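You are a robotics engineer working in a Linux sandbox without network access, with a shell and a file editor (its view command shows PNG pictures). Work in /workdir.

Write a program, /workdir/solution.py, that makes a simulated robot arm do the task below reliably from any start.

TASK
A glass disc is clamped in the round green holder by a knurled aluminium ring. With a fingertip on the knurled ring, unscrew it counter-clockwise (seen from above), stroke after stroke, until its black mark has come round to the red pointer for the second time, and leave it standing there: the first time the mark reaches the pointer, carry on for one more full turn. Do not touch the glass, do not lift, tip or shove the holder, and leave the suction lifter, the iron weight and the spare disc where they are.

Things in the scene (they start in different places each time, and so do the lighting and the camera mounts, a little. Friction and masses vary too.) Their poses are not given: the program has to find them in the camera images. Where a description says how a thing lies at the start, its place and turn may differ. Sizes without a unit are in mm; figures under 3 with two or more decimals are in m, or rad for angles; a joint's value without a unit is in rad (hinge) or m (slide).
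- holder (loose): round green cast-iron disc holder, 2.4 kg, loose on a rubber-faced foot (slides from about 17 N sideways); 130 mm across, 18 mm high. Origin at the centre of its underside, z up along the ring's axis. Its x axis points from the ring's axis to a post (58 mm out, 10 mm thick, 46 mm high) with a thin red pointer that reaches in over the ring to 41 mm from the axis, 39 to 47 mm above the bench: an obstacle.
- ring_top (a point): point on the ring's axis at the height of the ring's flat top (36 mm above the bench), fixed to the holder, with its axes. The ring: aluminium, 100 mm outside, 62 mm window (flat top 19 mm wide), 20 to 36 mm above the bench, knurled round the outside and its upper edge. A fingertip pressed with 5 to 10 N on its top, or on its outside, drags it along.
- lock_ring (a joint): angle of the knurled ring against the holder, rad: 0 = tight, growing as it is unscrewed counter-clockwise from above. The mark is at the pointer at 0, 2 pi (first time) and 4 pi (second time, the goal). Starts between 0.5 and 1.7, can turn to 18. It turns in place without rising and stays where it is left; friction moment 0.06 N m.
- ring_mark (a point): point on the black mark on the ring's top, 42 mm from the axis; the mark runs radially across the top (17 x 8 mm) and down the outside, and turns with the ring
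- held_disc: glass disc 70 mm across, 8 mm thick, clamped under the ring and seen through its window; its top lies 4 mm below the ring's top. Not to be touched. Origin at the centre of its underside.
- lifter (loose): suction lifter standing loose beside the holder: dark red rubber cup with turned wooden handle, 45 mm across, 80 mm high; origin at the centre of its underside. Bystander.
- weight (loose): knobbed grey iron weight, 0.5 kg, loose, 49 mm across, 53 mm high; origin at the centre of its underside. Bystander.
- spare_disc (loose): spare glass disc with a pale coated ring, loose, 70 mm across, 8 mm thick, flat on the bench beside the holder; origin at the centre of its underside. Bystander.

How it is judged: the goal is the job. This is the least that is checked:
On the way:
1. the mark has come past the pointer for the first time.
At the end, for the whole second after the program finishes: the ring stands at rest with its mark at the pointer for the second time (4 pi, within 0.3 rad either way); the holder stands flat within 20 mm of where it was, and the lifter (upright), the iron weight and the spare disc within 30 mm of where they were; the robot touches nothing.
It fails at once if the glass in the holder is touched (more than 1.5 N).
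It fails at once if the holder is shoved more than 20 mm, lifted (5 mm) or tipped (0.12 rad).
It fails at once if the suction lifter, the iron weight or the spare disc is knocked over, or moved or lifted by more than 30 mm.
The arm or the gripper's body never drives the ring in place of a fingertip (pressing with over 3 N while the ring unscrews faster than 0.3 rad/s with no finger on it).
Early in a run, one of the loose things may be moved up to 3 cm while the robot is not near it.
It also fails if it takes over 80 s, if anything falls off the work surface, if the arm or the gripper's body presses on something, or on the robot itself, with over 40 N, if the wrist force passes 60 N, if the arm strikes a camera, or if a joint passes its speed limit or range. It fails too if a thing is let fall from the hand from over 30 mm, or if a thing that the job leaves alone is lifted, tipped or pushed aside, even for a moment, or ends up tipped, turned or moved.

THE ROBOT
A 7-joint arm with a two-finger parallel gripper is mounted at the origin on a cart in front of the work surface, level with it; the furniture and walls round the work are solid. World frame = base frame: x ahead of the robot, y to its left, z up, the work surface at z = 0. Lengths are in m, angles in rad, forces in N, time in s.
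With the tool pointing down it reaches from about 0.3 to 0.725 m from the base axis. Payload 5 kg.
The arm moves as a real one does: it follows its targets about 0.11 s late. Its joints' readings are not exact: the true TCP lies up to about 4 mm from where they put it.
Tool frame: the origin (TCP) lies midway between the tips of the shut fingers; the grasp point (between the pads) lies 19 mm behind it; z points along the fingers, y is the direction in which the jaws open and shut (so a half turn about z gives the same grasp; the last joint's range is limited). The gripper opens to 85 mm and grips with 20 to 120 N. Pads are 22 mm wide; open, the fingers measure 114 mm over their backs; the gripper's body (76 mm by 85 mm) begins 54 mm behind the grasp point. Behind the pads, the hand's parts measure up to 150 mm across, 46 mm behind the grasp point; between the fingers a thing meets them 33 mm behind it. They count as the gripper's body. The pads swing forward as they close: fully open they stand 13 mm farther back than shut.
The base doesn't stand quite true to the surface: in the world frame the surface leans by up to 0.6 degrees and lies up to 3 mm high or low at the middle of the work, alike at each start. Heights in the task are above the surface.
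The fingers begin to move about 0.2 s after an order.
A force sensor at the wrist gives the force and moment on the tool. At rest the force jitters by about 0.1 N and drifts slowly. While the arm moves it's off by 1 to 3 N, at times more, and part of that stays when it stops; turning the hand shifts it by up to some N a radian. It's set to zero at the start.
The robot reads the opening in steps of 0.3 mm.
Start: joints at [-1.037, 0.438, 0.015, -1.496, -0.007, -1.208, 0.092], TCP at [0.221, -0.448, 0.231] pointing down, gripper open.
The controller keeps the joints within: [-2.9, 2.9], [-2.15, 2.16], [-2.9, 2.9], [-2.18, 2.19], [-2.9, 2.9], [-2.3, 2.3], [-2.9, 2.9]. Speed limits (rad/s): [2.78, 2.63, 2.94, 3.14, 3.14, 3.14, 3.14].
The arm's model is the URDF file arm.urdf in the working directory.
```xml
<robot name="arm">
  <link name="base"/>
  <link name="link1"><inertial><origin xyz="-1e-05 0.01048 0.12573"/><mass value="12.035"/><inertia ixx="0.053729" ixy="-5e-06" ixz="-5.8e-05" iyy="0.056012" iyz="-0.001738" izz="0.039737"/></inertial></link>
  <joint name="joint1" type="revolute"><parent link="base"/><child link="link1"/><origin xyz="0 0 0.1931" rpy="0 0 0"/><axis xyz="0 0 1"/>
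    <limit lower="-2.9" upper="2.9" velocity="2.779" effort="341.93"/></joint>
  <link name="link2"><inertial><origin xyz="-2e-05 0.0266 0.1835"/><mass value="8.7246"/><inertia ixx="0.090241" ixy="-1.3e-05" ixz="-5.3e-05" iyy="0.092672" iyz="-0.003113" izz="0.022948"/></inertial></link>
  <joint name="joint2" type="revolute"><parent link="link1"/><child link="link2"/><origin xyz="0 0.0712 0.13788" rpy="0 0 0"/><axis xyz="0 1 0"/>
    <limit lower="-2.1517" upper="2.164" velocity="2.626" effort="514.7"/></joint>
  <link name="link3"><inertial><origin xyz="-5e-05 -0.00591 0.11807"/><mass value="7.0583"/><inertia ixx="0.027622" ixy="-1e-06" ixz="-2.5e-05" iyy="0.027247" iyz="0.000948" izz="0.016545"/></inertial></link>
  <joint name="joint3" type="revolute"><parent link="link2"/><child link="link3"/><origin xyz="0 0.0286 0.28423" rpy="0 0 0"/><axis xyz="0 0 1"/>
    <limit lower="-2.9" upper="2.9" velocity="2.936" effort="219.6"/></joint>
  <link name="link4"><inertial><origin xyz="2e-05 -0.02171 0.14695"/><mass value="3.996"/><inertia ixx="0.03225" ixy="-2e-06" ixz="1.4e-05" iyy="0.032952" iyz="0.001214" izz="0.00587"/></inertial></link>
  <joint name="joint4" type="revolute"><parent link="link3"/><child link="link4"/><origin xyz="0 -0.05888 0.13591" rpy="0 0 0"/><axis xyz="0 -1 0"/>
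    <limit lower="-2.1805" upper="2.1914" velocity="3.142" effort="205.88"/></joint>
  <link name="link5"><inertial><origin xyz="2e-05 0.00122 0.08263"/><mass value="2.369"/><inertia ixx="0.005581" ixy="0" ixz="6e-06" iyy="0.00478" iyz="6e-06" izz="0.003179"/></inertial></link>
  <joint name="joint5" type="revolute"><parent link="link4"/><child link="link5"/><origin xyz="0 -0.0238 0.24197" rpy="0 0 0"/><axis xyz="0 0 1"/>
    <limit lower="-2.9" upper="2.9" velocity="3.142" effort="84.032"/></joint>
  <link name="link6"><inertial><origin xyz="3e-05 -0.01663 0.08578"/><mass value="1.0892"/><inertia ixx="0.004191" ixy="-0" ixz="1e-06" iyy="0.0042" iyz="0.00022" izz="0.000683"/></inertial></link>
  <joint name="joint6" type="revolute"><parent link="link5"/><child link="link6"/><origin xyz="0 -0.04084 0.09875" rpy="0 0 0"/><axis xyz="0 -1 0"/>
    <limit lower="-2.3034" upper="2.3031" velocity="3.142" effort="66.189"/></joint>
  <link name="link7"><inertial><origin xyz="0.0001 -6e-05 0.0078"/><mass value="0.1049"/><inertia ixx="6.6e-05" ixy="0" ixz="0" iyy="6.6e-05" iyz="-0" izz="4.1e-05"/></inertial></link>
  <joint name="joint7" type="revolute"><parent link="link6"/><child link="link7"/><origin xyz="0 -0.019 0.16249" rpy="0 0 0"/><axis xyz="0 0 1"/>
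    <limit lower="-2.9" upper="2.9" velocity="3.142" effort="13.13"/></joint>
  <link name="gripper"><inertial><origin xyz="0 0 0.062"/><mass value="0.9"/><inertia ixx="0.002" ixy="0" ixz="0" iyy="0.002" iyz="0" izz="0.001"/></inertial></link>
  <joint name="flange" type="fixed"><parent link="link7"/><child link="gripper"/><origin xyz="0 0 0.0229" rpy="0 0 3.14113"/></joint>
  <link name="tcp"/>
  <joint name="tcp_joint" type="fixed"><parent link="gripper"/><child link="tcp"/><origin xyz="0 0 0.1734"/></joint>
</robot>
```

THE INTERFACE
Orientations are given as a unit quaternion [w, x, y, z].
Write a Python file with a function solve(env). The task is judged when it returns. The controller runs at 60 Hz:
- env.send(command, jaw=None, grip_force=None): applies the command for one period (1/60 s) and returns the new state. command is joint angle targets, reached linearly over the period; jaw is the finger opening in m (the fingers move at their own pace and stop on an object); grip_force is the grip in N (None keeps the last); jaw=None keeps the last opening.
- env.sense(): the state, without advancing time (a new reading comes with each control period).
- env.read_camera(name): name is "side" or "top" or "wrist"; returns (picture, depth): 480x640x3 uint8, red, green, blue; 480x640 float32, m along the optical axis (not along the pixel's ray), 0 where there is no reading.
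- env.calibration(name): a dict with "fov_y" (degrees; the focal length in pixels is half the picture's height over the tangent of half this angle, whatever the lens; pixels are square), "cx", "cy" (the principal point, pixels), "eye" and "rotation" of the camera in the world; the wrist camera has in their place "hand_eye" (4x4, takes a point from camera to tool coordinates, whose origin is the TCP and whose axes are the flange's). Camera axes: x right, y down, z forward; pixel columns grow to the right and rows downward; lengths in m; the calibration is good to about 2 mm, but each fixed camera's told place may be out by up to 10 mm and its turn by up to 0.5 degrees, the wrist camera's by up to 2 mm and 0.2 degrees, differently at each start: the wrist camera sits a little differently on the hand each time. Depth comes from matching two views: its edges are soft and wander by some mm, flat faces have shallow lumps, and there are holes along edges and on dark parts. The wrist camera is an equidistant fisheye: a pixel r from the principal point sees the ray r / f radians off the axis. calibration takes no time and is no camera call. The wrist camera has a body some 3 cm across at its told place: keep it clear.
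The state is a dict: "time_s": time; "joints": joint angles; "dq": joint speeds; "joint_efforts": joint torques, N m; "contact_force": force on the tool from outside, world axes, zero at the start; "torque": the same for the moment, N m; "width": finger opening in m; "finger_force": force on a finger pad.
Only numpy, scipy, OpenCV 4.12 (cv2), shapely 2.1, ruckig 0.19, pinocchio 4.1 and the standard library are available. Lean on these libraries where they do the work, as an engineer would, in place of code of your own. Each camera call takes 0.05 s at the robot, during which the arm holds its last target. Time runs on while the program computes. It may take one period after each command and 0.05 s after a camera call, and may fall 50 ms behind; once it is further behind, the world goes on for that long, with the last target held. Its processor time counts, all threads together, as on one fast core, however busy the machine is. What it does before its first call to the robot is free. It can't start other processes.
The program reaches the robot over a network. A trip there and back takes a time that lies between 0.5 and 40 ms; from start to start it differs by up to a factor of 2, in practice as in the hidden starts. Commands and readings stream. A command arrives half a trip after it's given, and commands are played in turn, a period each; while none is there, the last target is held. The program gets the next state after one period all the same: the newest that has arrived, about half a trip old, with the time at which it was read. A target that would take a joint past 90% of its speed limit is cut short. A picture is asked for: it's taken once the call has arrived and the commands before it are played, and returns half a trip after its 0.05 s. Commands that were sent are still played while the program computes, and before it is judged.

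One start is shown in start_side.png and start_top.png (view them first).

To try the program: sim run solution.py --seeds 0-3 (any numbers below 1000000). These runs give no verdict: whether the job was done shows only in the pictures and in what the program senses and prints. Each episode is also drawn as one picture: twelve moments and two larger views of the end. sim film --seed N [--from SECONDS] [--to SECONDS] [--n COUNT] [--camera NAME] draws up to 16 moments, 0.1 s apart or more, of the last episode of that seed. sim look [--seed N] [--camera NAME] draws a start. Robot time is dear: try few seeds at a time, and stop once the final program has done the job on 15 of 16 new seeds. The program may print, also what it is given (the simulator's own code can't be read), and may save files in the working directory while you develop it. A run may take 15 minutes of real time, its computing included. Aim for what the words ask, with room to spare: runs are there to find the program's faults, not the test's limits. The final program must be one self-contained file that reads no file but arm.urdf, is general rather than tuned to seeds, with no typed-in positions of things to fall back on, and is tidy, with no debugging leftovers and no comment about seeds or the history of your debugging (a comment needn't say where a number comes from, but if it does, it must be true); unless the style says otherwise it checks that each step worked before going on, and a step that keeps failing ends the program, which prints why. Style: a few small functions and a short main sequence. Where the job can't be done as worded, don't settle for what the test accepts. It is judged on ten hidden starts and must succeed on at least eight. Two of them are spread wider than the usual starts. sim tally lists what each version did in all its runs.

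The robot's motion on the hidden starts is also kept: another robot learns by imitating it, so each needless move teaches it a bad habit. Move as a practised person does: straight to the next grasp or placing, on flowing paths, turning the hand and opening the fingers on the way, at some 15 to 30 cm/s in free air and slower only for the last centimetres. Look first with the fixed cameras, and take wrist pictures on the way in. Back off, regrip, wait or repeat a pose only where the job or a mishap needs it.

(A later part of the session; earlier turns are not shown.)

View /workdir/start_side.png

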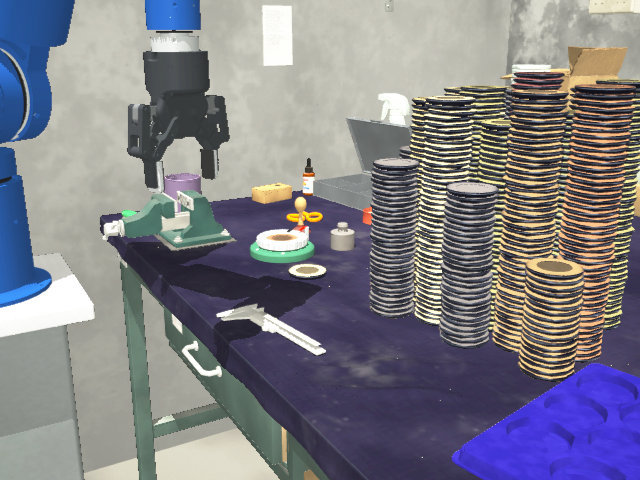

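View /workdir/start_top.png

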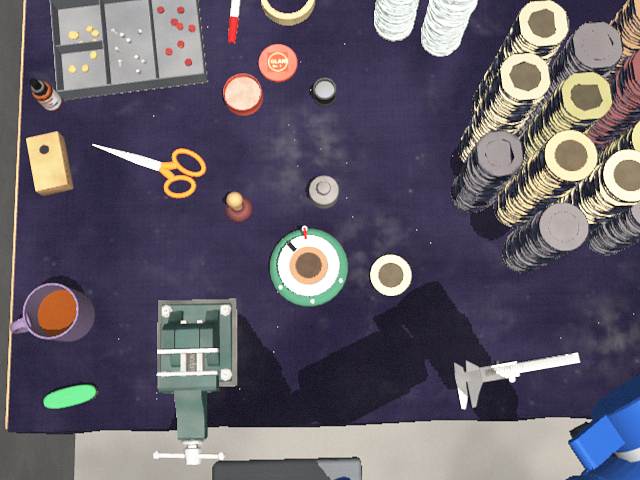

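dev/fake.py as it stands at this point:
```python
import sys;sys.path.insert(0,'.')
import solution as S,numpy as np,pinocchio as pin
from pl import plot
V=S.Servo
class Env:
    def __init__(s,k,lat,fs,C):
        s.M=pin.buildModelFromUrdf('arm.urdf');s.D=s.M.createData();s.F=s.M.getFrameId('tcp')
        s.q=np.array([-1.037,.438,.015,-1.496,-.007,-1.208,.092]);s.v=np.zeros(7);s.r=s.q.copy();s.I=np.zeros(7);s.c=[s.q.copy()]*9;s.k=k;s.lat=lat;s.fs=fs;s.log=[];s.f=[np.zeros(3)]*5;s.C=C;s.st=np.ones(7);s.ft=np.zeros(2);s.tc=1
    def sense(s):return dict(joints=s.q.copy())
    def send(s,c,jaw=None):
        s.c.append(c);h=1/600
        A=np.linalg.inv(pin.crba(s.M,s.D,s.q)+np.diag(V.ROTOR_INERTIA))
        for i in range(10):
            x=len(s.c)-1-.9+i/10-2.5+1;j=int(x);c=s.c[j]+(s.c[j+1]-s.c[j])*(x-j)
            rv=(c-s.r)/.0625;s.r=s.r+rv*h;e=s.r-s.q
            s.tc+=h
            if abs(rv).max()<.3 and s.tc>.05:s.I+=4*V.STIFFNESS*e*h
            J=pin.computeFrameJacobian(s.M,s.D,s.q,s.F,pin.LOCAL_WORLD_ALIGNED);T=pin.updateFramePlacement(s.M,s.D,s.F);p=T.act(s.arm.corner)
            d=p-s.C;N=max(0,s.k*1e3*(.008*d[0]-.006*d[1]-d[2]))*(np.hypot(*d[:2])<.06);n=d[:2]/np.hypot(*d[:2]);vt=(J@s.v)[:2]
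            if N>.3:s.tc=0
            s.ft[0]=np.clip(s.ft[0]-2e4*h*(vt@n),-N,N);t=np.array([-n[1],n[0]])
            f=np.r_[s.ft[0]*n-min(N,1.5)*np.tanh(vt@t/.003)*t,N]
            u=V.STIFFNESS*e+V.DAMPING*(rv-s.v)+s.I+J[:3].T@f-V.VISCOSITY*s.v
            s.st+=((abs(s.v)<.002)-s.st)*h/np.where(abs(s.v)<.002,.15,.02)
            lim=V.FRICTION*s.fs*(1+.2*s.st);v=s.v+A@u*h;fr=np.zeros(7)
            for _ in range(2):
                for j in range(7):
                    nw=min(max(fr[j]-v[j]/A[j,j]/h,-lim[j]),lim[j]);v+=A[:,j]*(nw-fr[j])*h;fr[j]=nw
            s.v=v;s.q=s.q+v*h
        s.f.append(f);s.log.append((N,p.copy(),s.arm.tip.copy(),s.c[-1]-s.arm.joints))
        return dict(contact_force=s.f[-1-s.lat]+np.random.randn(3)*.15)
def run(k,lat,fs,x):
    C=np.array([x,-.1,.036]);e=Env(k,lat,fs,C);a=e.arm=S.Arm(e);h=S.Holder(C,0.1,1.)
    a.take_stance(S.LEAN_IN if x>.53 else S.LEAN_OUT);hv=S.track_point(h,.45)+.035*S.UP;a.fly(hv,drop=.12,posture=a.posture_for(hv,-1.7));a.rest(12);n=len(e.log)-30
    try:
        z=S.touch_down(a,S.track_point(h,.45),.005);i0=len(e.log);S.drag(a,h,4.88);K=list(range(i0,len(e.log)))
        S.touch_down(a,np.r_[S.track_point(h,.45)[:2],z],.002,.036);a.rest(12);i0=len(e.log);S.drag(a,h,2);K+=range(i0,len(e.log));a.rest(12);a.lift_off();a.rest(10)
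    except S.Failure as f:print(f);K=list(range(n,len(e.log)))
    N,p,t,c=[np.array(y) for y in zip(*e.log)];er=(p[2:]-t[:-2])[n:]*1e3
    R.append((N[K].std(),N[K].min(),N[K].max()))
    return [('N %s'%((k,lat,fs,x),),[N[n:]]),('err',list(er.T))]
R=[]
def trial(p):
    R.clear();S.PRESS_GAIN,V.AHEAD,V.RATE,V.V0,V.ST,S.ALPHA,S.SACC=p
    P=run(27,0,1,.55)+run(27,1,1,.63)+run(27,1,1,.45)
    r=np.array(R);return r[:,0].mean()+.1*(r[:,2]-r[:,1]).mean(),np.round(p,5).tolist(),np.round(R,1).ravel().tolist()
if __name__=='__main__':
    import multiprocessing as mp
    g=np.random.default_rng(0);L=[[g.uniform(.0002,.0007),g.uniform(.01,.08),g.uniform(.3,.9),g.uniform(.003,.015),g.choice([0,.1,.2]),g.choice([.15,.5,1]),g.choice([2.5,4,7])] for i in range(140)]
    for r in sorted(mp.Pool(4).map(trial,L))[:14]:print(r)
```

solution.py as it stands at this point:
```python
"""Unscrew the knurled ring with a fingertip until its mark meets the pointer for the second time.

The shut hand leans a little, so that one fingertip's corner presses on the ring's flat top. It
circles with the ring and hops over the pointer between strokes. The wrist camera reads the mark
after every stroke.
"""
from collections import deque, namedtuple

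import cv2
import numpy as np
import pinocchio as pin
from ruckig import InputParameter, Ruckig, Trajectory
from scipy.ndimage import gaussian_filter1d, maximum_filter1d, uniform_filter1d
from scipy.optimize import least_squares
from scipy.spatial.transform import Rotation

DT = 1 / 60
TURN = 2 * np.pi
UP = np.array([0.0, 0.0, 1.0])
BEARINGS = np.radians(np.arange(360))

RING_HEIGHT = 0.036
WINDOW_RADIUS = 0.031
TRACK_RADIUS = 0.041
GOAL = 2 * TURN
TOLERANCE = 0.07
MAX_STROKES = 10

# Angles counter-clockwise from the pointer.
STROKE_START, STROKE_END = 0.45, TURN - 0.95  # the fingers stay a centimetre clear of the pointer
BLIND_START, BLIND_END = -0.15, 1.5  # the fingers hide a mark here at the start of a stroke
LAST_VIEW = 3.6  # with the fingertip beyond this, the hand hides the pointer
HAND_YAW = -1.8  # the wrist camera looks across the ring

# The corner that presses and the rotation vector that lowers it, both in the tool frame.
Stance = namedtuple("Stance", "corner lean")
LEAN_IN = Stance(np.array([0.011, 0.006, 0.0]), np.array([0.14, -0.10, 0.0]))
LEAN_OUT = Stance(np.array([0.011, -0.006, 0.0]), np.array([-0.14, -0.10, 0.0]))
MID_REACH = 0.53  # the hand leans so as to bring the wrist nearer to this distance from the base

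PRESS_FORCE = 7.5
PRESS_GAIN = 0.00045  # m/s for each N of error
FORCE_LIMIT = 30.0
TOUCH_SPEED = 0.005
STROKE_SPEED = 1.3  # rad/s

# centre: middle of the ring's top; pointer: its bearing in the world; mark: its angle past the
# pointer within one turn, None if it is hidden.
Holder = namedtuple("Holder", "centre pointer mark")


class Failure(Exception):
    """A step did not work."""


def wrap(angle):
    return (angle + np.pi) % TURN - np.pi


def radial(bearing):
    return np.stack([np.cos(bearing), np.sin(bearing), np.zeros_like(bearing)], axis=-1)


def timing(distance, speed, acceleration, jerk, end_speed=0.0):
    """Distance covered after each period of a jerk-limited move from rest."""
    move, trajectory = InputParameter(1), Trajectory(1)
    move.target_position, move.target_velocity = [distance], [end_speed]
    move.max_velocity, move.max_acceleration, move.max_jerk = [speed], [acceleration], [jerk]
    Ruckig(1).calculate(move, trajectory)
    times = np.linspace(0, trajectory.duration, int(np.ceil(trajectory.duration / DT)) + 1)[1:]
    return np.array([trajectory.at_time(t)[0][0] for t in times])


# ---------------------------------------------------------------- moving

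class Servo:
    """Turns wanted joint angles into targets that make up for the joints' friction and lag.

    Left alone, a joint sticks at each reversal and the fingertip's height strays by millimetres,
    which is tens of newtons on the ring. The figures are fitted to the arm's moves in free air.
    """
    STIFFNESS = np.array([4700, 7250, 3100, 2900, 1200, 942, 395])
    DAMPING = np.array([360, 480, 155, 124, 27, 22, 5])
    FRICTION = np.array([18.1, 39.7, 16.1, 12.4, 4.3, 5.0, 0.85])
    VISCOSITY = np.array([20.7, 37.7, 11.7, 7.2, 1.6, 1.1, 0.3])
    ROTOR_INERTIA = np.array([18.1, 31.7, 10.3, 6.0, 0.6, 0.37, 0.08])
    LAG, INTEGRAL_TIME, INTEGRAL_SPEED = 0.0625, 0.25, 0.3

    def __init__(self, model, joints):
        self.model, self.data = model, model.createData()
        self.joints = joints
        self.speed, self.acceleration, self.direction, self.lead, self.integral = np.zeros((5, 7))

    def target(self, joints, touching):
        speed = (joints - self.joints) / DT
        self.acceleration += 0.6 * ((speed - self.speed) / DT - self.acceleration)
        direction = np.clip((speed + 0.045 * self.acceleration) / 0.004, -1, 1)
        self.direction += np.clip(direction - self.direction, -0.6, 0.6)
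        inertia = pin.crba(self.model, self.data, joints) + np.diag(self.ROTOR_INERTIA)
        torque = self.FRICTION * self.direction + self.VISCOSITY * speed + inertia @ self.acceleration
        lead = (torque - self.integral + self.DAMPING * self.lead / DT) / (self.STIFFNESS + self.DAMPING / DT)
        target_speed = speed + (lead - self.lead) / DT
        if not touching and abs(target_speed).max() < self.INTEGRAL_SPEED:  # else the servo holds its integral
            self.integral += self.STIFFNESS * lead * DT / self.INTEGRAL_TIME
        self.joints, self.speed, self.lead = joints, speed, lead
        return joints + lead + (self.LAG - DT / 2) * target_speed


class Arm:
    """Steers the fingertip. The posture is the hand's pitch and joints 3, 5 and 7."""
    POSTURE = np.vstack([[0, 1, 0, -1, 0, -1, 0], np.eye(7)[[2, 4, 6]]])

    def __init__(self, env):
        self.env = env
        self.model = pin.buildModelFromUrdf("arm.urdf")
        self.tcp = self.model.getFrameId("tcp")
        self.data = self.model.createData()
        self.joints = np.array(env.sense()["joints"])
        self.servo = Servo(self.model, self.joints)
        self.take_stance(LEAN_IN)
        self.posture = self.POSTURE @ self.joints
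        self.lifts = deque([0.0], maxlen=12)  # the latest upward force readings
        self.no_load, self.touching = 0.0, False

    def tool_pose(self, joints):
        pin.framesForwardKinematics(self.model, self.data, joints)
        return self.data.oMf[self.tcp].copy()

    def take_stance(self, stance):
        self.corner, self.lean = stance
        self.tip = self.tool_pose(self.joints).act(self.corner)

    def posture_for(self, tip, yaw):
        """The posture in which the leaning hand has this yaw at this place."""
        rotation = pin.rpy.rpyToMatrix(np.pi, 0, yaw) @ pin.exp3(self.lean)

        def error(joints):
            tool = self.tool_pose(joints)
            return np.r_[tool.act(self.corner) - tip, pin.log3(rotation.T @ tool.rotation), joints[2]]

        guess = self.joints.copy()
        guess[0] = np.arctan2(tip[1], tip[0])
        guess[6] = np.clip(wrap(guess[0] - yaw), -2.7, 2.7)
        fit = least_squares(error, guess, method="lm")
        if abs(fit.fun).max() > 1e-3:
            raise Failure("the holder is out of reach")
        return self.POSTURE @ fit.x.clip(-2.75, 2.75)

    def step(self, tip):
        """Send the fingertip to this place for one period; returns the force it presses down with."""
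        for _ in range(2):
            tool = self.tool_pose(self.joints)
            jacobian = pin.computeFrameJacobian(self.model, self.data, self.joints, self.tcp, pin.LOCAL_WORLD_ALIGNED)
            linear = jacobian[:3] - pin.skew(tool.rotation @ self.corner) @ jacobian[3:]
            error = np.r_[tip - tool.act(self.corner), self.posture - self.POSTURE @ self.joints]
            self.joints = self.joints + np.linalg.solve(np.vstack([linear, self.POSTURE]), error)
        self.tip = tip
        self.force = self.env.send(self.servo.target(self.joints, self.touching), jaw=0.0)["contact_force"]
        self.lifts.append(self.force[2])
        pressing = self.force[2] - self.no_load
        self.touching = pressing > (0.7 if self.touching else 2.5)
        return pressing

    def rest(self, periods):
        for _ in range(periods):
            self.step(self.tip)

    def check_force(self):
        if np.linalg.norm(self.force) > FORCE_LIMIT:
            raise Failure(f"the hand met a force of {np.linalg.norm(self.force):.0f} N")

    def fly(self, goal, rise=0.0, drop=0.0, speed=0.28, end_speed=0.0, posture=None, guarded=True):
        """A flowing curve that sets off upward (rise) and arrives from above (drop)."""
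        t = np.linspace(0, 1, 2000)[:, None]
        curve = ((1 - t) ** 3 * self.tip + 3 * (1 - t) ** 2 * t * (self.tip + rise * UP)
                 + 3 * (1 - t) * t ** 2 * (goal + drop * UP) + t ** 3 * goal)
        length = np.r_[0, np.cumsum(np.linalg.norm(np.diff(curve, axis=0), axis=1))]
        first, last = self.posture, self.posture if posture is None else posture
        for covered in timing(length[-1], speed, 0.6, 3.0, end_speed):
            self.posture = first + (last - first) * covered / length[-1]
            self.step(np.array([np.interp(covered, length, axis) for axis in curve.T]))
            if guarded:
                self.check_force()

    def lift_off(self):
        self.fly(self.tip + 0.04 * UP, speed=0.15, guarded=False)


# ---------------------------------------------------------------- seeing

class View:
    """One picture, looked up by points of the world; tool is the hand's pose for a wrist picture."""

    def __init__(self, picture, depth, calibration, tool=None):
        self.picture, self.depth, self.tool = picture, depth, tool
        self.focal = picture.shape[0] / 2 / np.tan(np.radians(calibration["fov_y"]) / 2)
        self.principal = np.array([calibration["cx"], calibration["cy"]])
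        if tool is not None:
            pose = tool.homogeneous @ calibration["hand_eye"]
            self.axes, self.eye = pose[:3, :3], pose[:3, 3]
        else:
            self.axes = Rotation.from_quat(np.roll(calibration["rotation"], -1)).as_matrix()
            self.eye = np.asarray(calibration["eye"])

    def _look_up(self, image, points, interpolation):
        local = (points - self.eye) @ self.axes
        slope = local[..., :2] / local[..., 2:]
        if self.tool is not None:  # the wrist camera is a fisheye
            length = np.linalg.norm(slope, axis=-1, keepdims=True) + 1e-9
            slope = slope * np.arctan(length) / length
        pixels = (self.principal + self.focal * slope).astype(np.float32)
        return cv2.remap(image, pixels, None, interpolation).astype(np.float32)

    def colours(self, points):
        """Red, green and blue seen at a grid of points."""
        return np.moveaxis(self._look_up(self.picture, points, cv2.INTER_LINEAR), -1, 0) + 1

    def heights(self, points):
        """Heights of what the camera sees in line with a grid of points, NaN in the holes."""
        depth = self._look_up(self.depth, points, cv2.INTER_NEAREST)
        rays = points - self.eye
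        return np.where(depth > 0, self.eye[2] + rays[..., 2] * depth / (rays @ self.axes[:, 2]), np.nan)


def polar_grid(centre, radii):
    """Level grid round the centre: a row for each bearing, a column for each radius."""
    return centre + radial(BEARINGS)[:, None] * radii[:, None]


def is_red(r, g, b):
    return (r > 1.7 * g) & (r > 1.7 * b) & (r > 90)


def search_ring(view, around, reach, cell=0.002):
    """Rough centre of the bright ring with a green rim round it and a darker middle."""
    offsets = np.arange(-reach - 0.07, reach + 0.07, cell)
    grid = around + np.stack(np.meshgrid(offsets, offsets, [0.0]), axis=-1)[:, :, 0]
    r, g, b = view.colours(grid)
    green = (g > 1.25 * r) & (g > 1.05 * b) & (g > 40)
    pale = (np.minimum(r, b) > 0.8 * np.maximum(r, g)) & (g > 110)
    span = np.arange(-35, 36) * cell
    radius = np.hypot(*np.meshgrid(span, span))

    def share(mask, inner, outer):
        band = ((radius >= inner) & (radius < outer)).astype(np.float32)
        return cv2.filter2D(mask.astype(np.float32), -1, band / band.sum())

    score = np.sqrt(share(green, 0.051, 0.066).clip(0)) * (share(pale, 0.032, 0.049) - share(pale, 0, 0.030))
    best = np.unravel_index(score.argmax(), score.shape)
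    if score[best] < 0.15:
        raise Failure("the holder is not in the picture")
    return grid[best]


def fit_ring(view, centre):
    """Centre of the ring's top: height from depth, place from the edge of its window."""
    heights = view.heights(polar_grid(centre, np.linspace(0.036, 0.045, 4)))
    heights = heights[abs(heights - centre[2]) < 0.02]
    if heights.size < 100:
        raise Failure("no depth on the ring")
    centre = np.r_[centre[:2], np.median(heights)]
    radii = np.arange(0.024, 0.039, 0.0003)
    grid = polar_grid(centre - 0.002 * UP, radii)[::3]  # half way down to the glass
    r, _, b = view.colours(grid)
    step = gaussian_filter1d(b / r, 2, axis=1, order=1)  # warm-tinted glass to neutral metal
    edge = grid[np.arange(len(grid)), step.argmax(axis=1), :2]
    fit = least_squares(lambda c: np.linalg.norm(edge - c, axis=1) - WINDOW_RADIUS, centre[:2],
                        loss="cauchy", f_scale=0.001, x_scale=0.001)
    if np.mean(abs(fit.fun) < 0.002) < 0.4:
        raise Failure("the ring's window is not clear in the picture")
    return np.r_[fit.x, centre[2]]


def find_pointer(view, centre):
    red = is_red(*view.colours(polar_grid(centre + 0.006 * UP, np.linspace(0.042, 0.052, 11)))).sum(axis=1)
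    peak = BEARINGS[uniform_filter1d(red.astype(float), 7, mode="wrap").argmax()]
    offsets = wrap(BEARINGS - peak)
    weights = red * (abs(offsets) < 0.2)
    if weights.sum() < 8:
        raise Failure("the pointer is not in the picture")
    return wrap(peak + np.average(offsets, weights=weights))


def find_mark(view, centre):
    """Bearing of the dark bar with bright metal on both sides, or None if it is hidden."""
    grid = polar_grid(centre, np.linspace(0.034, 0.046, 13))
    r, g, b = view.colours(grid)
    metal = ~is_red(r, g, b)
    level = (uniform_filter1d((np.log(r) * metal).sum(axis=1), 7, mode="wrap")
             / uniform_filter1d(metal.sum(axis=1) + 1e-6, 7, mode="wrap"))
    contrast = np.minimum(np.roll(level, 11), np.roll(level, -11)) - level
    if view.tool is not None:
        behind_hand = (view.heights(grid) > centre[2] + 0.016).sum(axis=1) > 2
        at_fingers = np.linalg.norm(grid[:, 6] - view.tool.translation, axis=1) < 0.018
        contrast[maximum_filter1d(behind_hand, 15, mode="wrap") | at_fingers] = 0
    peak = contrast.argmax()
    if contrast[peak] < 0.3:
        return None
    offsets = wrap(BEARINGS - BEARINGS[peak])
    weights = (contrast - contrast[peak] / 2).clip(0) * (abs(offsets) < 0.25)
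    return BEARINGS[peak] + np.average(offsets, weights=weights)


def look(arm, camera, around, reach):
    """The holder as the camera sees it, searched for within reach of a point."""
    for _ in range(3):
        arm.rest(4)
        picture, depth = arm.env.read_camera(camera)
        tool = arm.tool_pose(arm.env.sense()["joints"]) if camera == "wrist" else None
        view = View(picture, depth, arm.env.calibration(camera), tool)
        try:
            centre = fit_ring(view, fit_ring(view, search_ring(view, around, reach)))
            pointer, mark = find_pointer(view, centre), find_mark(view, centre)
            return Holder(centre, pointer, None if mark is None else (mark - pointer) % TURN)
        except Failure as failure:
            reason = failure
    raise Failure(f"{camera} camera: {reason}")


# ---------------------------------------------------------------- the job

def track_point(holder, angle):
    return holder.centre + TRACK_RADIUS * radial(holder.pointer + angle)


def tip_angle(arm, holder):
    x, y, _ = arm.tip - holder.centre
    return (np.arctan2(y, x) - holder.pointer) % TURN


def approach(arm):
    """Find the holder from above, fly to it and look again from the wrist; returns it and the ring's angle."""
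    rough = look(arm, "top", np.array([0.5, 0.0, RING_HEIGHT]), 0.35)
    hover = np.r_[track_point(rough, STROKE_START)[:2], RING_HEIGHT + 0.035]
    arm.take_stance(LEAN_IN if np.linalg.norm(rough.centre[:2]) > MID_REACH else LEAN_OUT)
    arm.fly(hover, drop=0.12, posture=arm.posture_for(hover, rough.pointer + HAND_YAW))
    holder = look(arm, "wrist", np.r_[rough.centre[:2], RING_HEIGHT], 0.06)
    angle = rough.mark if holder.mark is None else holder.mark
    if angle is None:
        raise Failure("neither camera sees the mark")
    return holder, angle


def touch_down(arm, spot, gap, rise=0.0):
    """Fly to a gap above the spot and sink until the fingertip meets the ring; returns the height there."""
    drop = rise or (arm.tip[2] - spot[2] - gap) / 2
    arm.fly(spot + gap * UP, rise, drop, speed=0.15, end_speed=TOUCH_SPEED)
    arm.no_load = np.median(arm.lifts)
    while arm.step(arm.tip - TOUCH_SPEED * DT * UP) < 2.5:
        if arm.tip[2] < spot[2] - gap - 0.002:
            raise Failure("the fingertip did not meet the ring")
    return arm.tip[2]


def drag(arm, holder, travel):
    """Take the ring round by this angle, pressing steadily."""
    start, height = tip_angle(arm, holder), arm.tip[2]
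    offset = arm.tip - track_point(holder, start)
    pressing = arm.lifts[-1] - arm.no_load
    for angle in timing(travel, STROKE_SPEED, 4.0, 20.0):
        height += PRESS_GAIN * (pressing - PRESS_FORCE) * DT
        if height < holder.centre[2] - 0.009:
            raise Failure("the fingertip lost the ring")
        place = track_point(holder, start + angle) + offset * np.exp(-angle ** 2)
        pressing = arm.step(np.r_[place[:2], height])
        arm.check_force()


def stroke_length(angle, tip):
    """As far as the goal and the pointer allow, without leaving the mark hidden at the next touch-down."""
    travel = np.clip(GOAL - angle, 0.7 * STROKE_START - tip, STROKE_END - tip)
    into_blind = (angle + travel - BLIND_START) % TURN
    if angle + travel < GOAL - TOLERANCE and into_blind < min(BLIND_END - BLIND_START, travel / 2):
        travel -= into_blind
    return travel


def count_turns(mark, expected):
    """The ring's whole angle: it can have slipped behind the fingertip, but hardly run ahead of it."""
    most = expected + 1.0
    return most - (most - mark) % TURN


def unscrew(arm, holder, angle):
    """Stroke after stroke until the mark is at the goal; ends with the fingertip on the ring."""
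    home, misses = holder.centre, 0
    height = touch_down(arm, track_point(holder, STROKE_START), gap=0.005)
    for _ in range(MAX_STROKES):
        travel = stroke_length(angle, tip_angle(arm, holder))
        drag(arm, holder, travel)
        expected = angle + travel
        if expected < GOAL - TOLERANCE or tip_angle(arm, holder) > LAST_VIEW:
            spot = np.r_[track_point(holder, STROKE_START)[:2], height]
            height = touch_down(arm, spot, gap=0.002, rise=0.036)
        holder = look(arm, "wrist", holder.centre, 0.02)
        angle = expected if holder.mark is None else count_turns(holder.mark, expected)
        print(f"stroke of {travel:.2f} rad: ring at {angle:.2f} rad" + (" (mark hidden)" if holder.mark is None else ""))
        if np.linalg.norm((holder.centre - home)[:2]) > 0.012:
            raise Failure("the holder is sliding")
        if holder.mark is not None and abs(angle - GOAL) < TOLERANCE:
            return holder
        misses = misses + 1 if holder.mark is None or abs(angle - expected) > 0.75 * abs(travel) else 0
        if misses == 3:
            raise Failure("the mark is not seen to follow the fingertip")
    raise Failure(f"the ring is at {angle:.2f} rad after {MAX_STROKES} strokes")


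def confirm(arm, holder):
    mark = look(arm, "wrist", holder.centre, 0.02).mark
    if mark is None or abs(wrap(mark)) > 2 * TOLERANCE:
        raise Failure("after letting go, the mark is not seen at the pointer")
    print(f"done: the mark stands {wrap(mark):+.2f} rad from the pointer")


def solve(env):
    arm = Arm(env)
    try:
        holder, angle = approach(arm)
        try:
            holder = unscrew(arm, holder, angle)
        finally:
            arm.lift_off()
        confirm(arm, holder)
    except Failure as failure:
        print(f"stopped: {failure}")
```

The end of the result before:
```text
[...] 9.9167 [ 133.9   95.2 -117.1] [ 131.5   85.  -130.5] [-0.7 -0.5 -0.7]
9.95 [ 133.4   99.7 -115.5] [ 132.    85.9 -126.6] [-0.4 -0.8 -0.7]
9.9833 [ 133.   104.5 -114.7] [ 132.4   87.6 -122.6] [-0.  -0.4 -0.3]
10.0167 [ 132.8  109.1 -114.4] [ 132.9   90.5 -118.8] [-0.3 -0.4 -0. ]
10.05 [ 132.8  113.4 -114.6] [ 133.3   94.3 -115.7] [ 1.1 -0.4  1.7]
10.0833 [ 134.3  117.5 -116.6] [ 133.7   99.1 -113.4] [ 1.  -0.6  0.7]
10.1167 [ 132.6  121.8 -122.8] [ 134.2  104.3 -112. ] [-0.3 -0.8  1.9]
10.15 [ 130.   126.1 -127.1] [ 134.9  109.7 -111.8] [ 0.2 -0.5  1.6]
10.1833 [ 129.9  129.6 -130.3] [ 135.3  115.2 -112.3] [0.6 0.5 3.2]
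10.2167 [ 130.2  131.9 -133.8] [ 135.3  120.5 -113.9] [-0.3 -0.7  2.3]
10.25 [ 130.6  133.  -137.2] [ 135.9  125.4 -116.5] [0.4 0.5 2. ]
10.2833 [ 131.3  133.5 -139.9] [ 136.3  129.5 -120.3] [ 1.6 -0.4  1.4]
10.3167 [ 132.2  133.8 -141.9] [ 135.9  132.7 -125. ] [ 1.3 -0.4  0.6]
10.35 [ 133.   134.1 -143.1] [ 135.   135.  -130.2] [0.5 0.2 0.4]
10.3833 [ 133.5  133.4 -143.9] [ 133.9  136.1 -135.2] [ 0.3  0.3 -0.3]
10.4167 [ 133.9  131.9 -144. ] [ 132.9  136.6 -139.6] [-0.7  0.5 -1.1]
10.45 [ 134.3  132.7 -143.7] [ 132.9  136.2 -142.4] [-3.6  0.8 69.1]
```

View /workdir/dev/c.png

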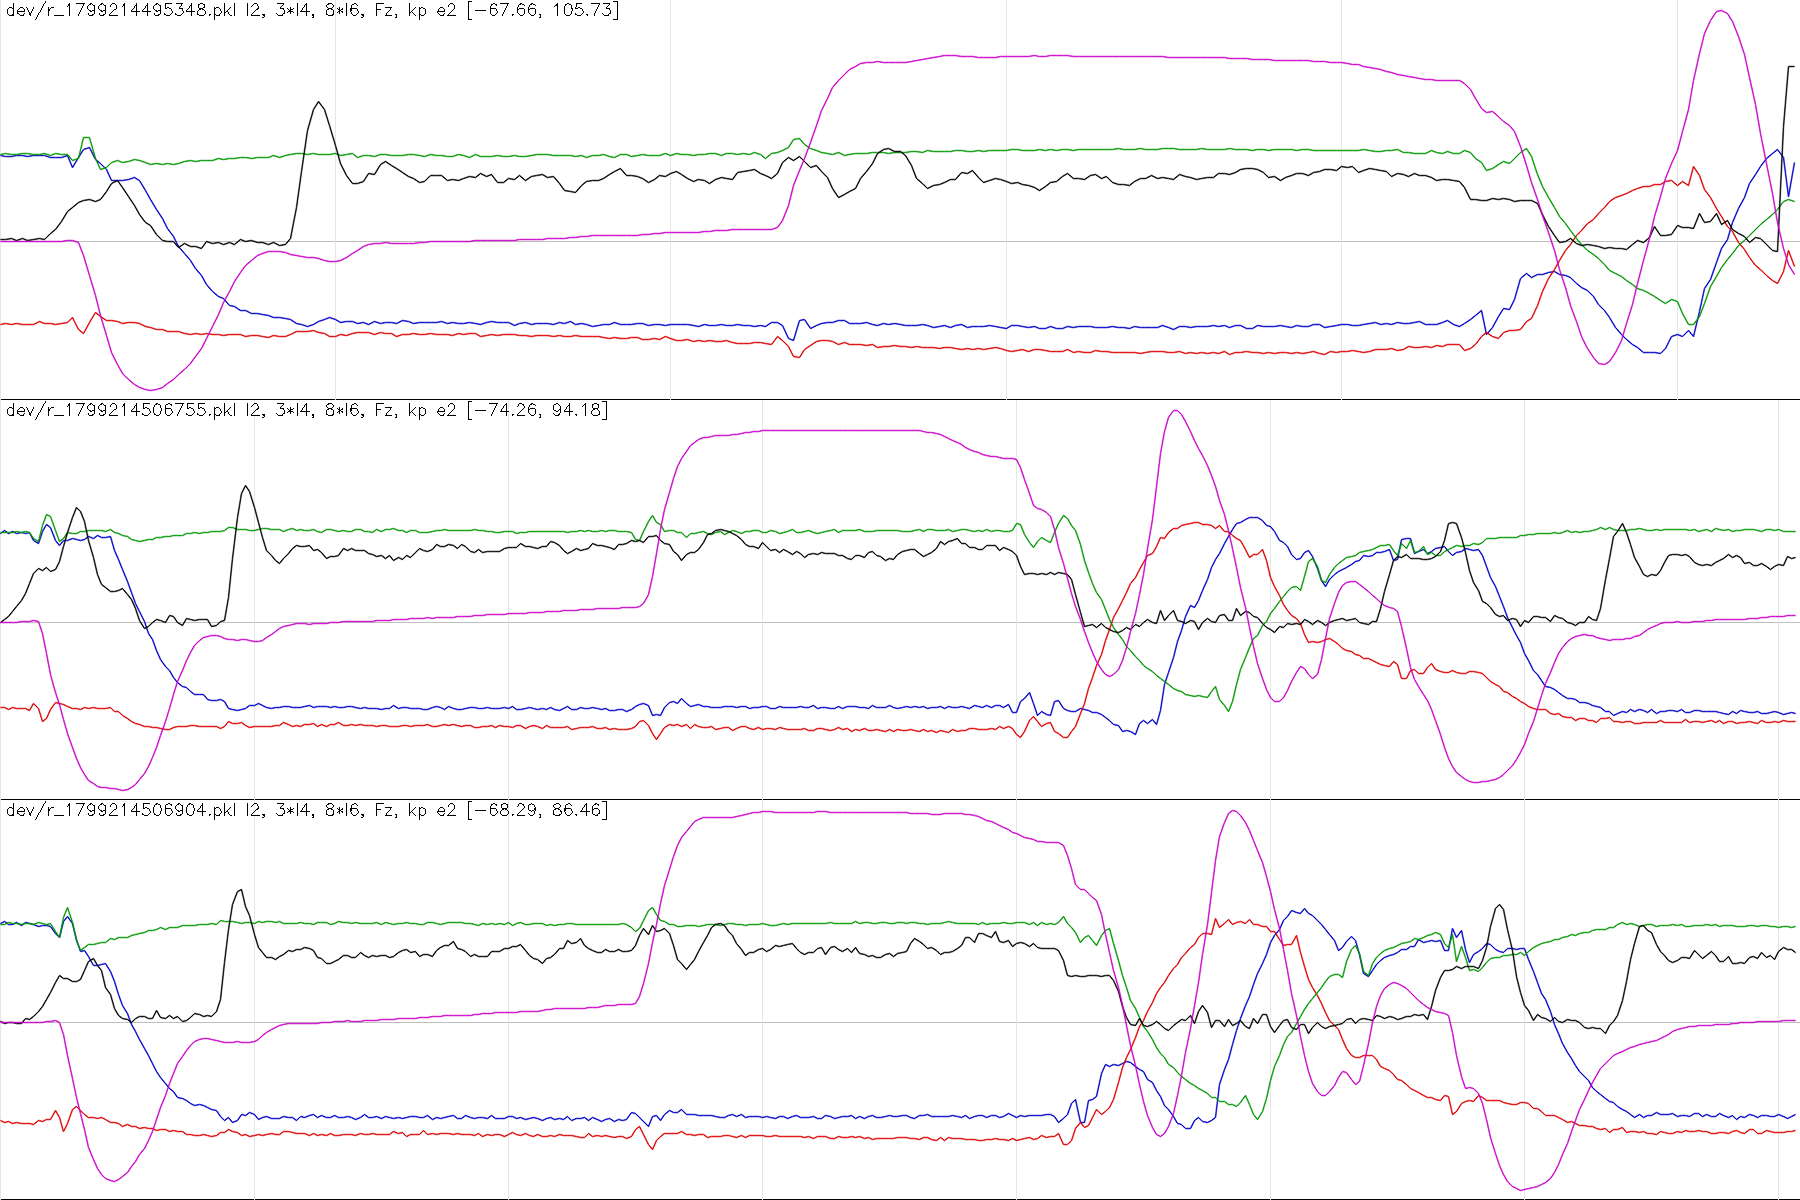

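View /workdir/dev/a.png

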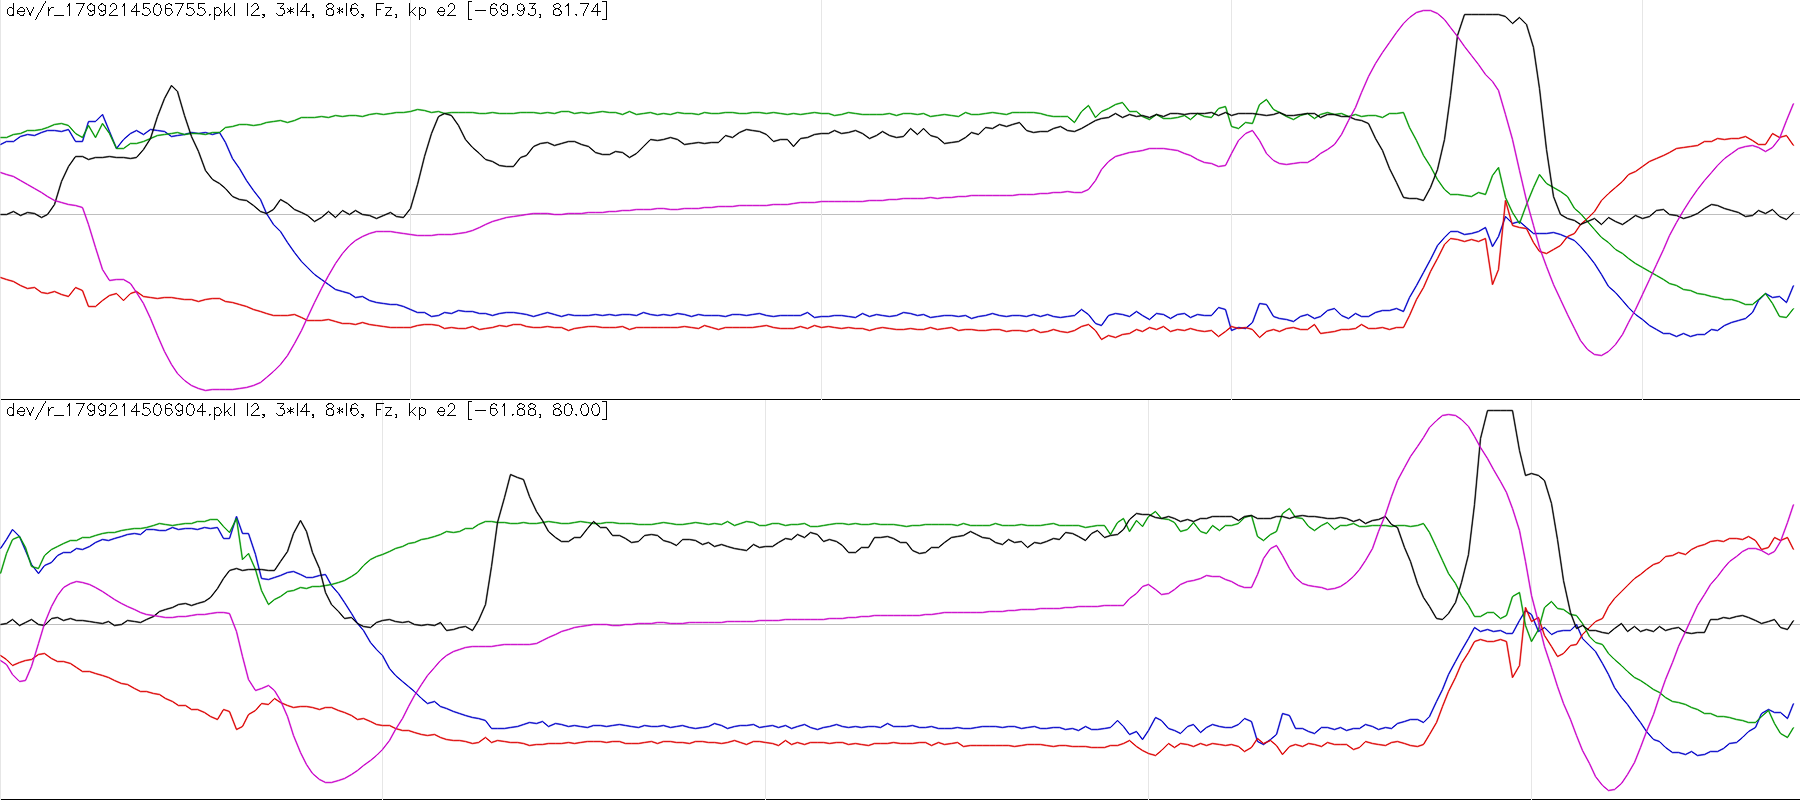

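```bash
cd /workdir; python3 - <<'E'
s=open('solution.py').read()
a=s.index("    LAG, INTEGRAL_TIME");b=s.index("class Arm:")
s=s[:a]+'''    LAG, DELAY = 0.0625, 3  # s, periods
    INTEGRAL_TIME, HOLD_SPEED, HOLD_FORCE = 0.25, 0.3, 5.0  # the integral is held when fast or pressing

    def __init__(self, model, joints):
        self.model, self.data = model, model.createData()
        self.joints = joints
        self.speed, self.acceleration, self.direction, self.lead, self.integral, self.drift = np.zeros((6, 7))
        self.sent = deque([(joints, np.zeros(7), np.zeros(7))], maxlen=self.DELAY + 1)

    def target(self, joints, pressing):
        speed = (joints - self.joints) / DT
        self.acceleration += 0.6 * ((speed - self.speed) / DT - self.acceleration)
        direction = np.clip((speed + 0.045 * self.acceleration) / 0.004, -1, 1)
        self.direction += np.clip(direction - self.direction, -0.6, 0.6)
        inertia = pin.crba(self.model, self.data, joints) + np.diag(self.ROTOR_INERTIA)
        torque = self.FRICTION * self.direction + self.VISCOSITY * speed + inertia @ self.acceleration
        lead = ((torque - self.integral - self.drift + self.DAMPING * self.lead / DT)
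                / (self.STIFFNESS + self.DAMPING / DT))
        lead_speed = speed + (lead - self.lead) / DT
        self.sent.append((joints + lead, lead_speed, self.integral))
        if pressing < self.HOLD_FORCE and abs(lead_speed).max() < self.HOLD_SPEED:
            self.integral = self.integral + self.STIFFNESS * lead * DT / self.INTEGRAL_TIME
        self.joints, self.speed, self.lead = joints, speed, lead
        return joints + lead + (self.LAG - DT / 2) * lead_speed

    def observe(self, state):
        """Correct the predicted integral with the one that shows in the joint torques."""
        joints, speed, predicted = self.sent[0]
        integral = (state["joint_efforts"] - pin.nonLinearEffects(self.model, self.data, state["joints"], state["dq"])
                    - self.STIFFNESS * (joints - state["joints"]) - self.DAMPING * (speed - state["dq"]))
        self.drift += OBS * (integral - predicted - self.drift)


'''+s[b:]
a=s.index("        self.force = self.env.send(");b=s.index("    def rest(")
s=s[:a]+'''        state = self.env.send(self.servo.target(self.joints, self.pressing), jaw=0.0)
        self.servo.observe(state)
        self.force = state["contact_force"]
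        self.lifts.append(self.force[2])
        self.pressing = self.force[2] - self.no_load

'''+s[b:]
s=s.replace("self.no_load, self.touching = 0.0, False","self.force, self.no_load, self.pressing = np.zeros(3), 0.0, 0.0").replace("for one period; returns the force it presses down with.","for one period and feel how hard it presses down.")
s=s.replace("PRESS_FORCE = 7.5","PRESS_FORCE = 8.0\nOBS=.25\nGRIP_FORCE = 2.0  # the ring follows from about this pressure")
s=s.replace("speed=0.28, end_speed=0.0, posture=None, guarded=True):","pace=NEAR, end_speed=0.0, posture=None, guarded=True):").replace("timing(length[-1], speed, 0.6, 3.0, end_speed)","timing(length[-1], *pace, end_speed)").replace("speed=0.15, ","").replace("drop=0.12, ","drop=0.12, pace=FREE, ")
s=s.replace("TOUCH_SPEED = 0.005\nSTROKE_SPEED = 1.3  # rad/s\n","TOUCH_SPEED = 0.005\n\n# Limits of speed, acceleration and jerk.\nFREE = (0.28, 0.6, 3.0)\nNEAR = (0.15, 0.45, 1.8)\nSTROKE = (1.3, 4.0, 20.0)  # of the angle round the ring\n")
a=s.index("def timing");b=s.index("# ---------------------------------------------------------------- moving")
s=s[:a]+'''class Ramp:
    """Jerk-limited progress from rest towards a goal that may change on the way."""

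    def __init__(self, pace, end_speed=0.0):
        self.ruckig, self.move, self.next = Ruckig(1, DT), InputParameter(1), OutputParameter(1)
        self.move.max_velocity, self.move.max_acceleration, self.move.max_jerk = ([limit] for limit in pace)
        self.move.target_velocity = [end_speed]
        self.done = False

    def advance(self, goal):
        self.move.target_position = [goal]
        self.done = self.ruckig.update(self.move, self.next) != Result.Working
        self.next.pass_to_input(self.move)
        return self.next.new_position[0]


'''+s[b:]
s=s.replace("InputParameter, Ruckig, Trajectory","InputParameter, OutputParameter, Result, Ruckig")
s=s.replace("""        for covered in timing(length[-1], *pace, end_speed):
""","""        ramp = Ramp(pace, end_speed)
        while not ramp.done:
            covered = ramp.advance(length[-1])
""")
a=s.index("def touch_down");b=s.index("def stroke_length")
s=s[:a]+'''def touch_down(arm, spot, gap, rise=0.0):
    """Fly to a gap above the spot and sink until the fingertip meets the ring; returns the height there."""
    drop = rise or (arm.tip[2] - spot[2] - gap) / 2
    arm.fly(spot + gap * UP, rise, drop, end_speed=TOUCH_SPEED)
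    arm.no_load, arm.pressing = np.median(arm.lifts), 0.0
    while arm.pressing < TOUCH:
        if arm.tip[2] < spot[2] - gap - 0.002:
            raise Failure("the fingertip did not meet the ring")
        arm.step(arm.tip - TOUCH_SPEED * DT * UP)
    return arm.tip[2]


def drag(arm, holder, travel):
    """Take the ring round by this angle, pressing steadily; returns the angle covered while pressing."""
    start, height = tip_angle(arm, holder), arm.tip[2]
    offset = arm.tip - track_point(holder, start)
    ramp, angle, slipped = Ramp(STROKE), 0.0, 0.0
    while not ramp.done:
        before, angle = angle, ramp.advance(np.clip(travel + slipped, BACK_STOP - start, STROKE_END - start))
        height += PRESS_GAIN * (arm.pressing - PRESS_FORCE) * DT
        if height < holder.centre[2] - 0.009:
            raise Failure("the fingertip lost the ring")
        place = track_point(holder, start + angle) + offset * np.exp(-angle ** 2)
        arm.step(np.r_[place[:2], height])
        arm.check_force()
        if arm.pressing < GRIP_FORCE:
            slipped += angle - before
    return angle - slipped


'''+s[b:]
s=s.replace("OBS=.25","OBS=.25\nTOUCH=3.").replace("0.7 * STROKE_START","BACK_STOP").replace("BLIND_START, BLIND_END =","BACK_STOP = 0.3  # limit of a correcting stroke the other way\nBLIND_START, BLIND_END =")
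s=s.replace("        drag(arm, holder, travel)\n        expected = angle + travel\n","        travel = drag(arm, holder, travel)\n        expected = angle + travel\n")
open('solution.py','w').write(s)
s=open('dev/fake.py').read()
s=s.replace("if N>.3:s.tc=0","if N>5:s.tc=0").replace("s.tc>.05","s.tc>.02").replace("-2.5+1;","-2.6+1;")
s=s.replace("            s.st+=","            U=u-J[:3].T@f+V.VISCOSITY*s.v\n            s.st+=")
s=s.replace("s.f.append(f);","s.f.append(dict(contact_force=f+np.random.randn(3)*.3,joints=s.q.copy(),dq=s.v+np.random.randn(7)*.0008,joint_efforts=U+pin.nonLinearEffects(s.M,s.D,s.q,s.v)));").replace("return dict(contact_force=s.f[-1-s.lat]+np.random.randn(3)*.15)","return s.f[max(-len(s.f),-1-s.lat)]").replace("s.f=[np.zeros(3)]*5","s.f=[]")
s=s.replace("a.rest(12);a.lift_off()","a.rest(12);i0=len(e.log);S.drag(a,h,.5);K+=range(i0,len(e.log));a.rest(12);a.lift_off()").replace("p[2:]-t[:-2]","p[3:]-t[:-3]")
s=s[:s.index("R=[]")]+'''R=[]
def trial(p):
    R.clear();S.OBS,S.TOUCH=p
    P=run(27,0,1,.55)+run(27,1,1,.63)+run(27,0,1,.45)
    print(p,np.round(R,1).ravel());return P
if __name__=='__main__':
    import multiprocessing as mp
    plot(mp.Pool(4).map(trial,[(o,t) for o in(.25,0,.1,.5) for t in(3,1.5,5)])[0],'dev/a.png')
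'''
open('dev/fake.py','w').write(s)
E
OMP_NUM_THREADS=1 python3 dev/fake.py
```

View /workdir/dev/a.png

```text
(0.25, 1.5) [ 3.1  0.  19.7  3.7  0.  19.4  2.6  1.2 18.1]
(0, 1.5) [ 2.6  3.5 24.4  3.1  0.  15.8  2.3  0.7 21.4]
(0.1, 5) [ 3.2  0.  19.5  3.6  0.  19.5  2.7  0.  17.1]
(0.25, 3) [ 2.4  0.  16.7  3.8  0.  19.5  2.6  0.7 19.5]
(0.1, 1.5) [ 3.   0.  18.5  3.8  0.  20.7  2.7  0.  18.3]
(0.5, 5) [ 2.5  0.  15.6  3.6  0.  18.9  2.2  0.8 15.6]
(0.25, 5) [ 2.6  0.  16.8  3.6  0.  19.6  2.3  0.5 19.9]
(0, 5) [ 2.8  0.  17.   3.3  0.  17.7  2.7  0.  16.5]
(0.5, 1.5) [ 2.7  0.  18.3  3.8  0.  20.1  2.4  0.  18.5]
(0, 3) [ 2.6  0.  16.7  3.4  0.  16.8  2.3  0.  15.5]
(0.1, 3) [ 3.   0.  18.5  3.6  0.  20.3  2.6  0.6 18.5]
(0.5, 3) [ 2.7  0.  14.4  3.9  0.  20.8  2.1  0.  15.9]
```

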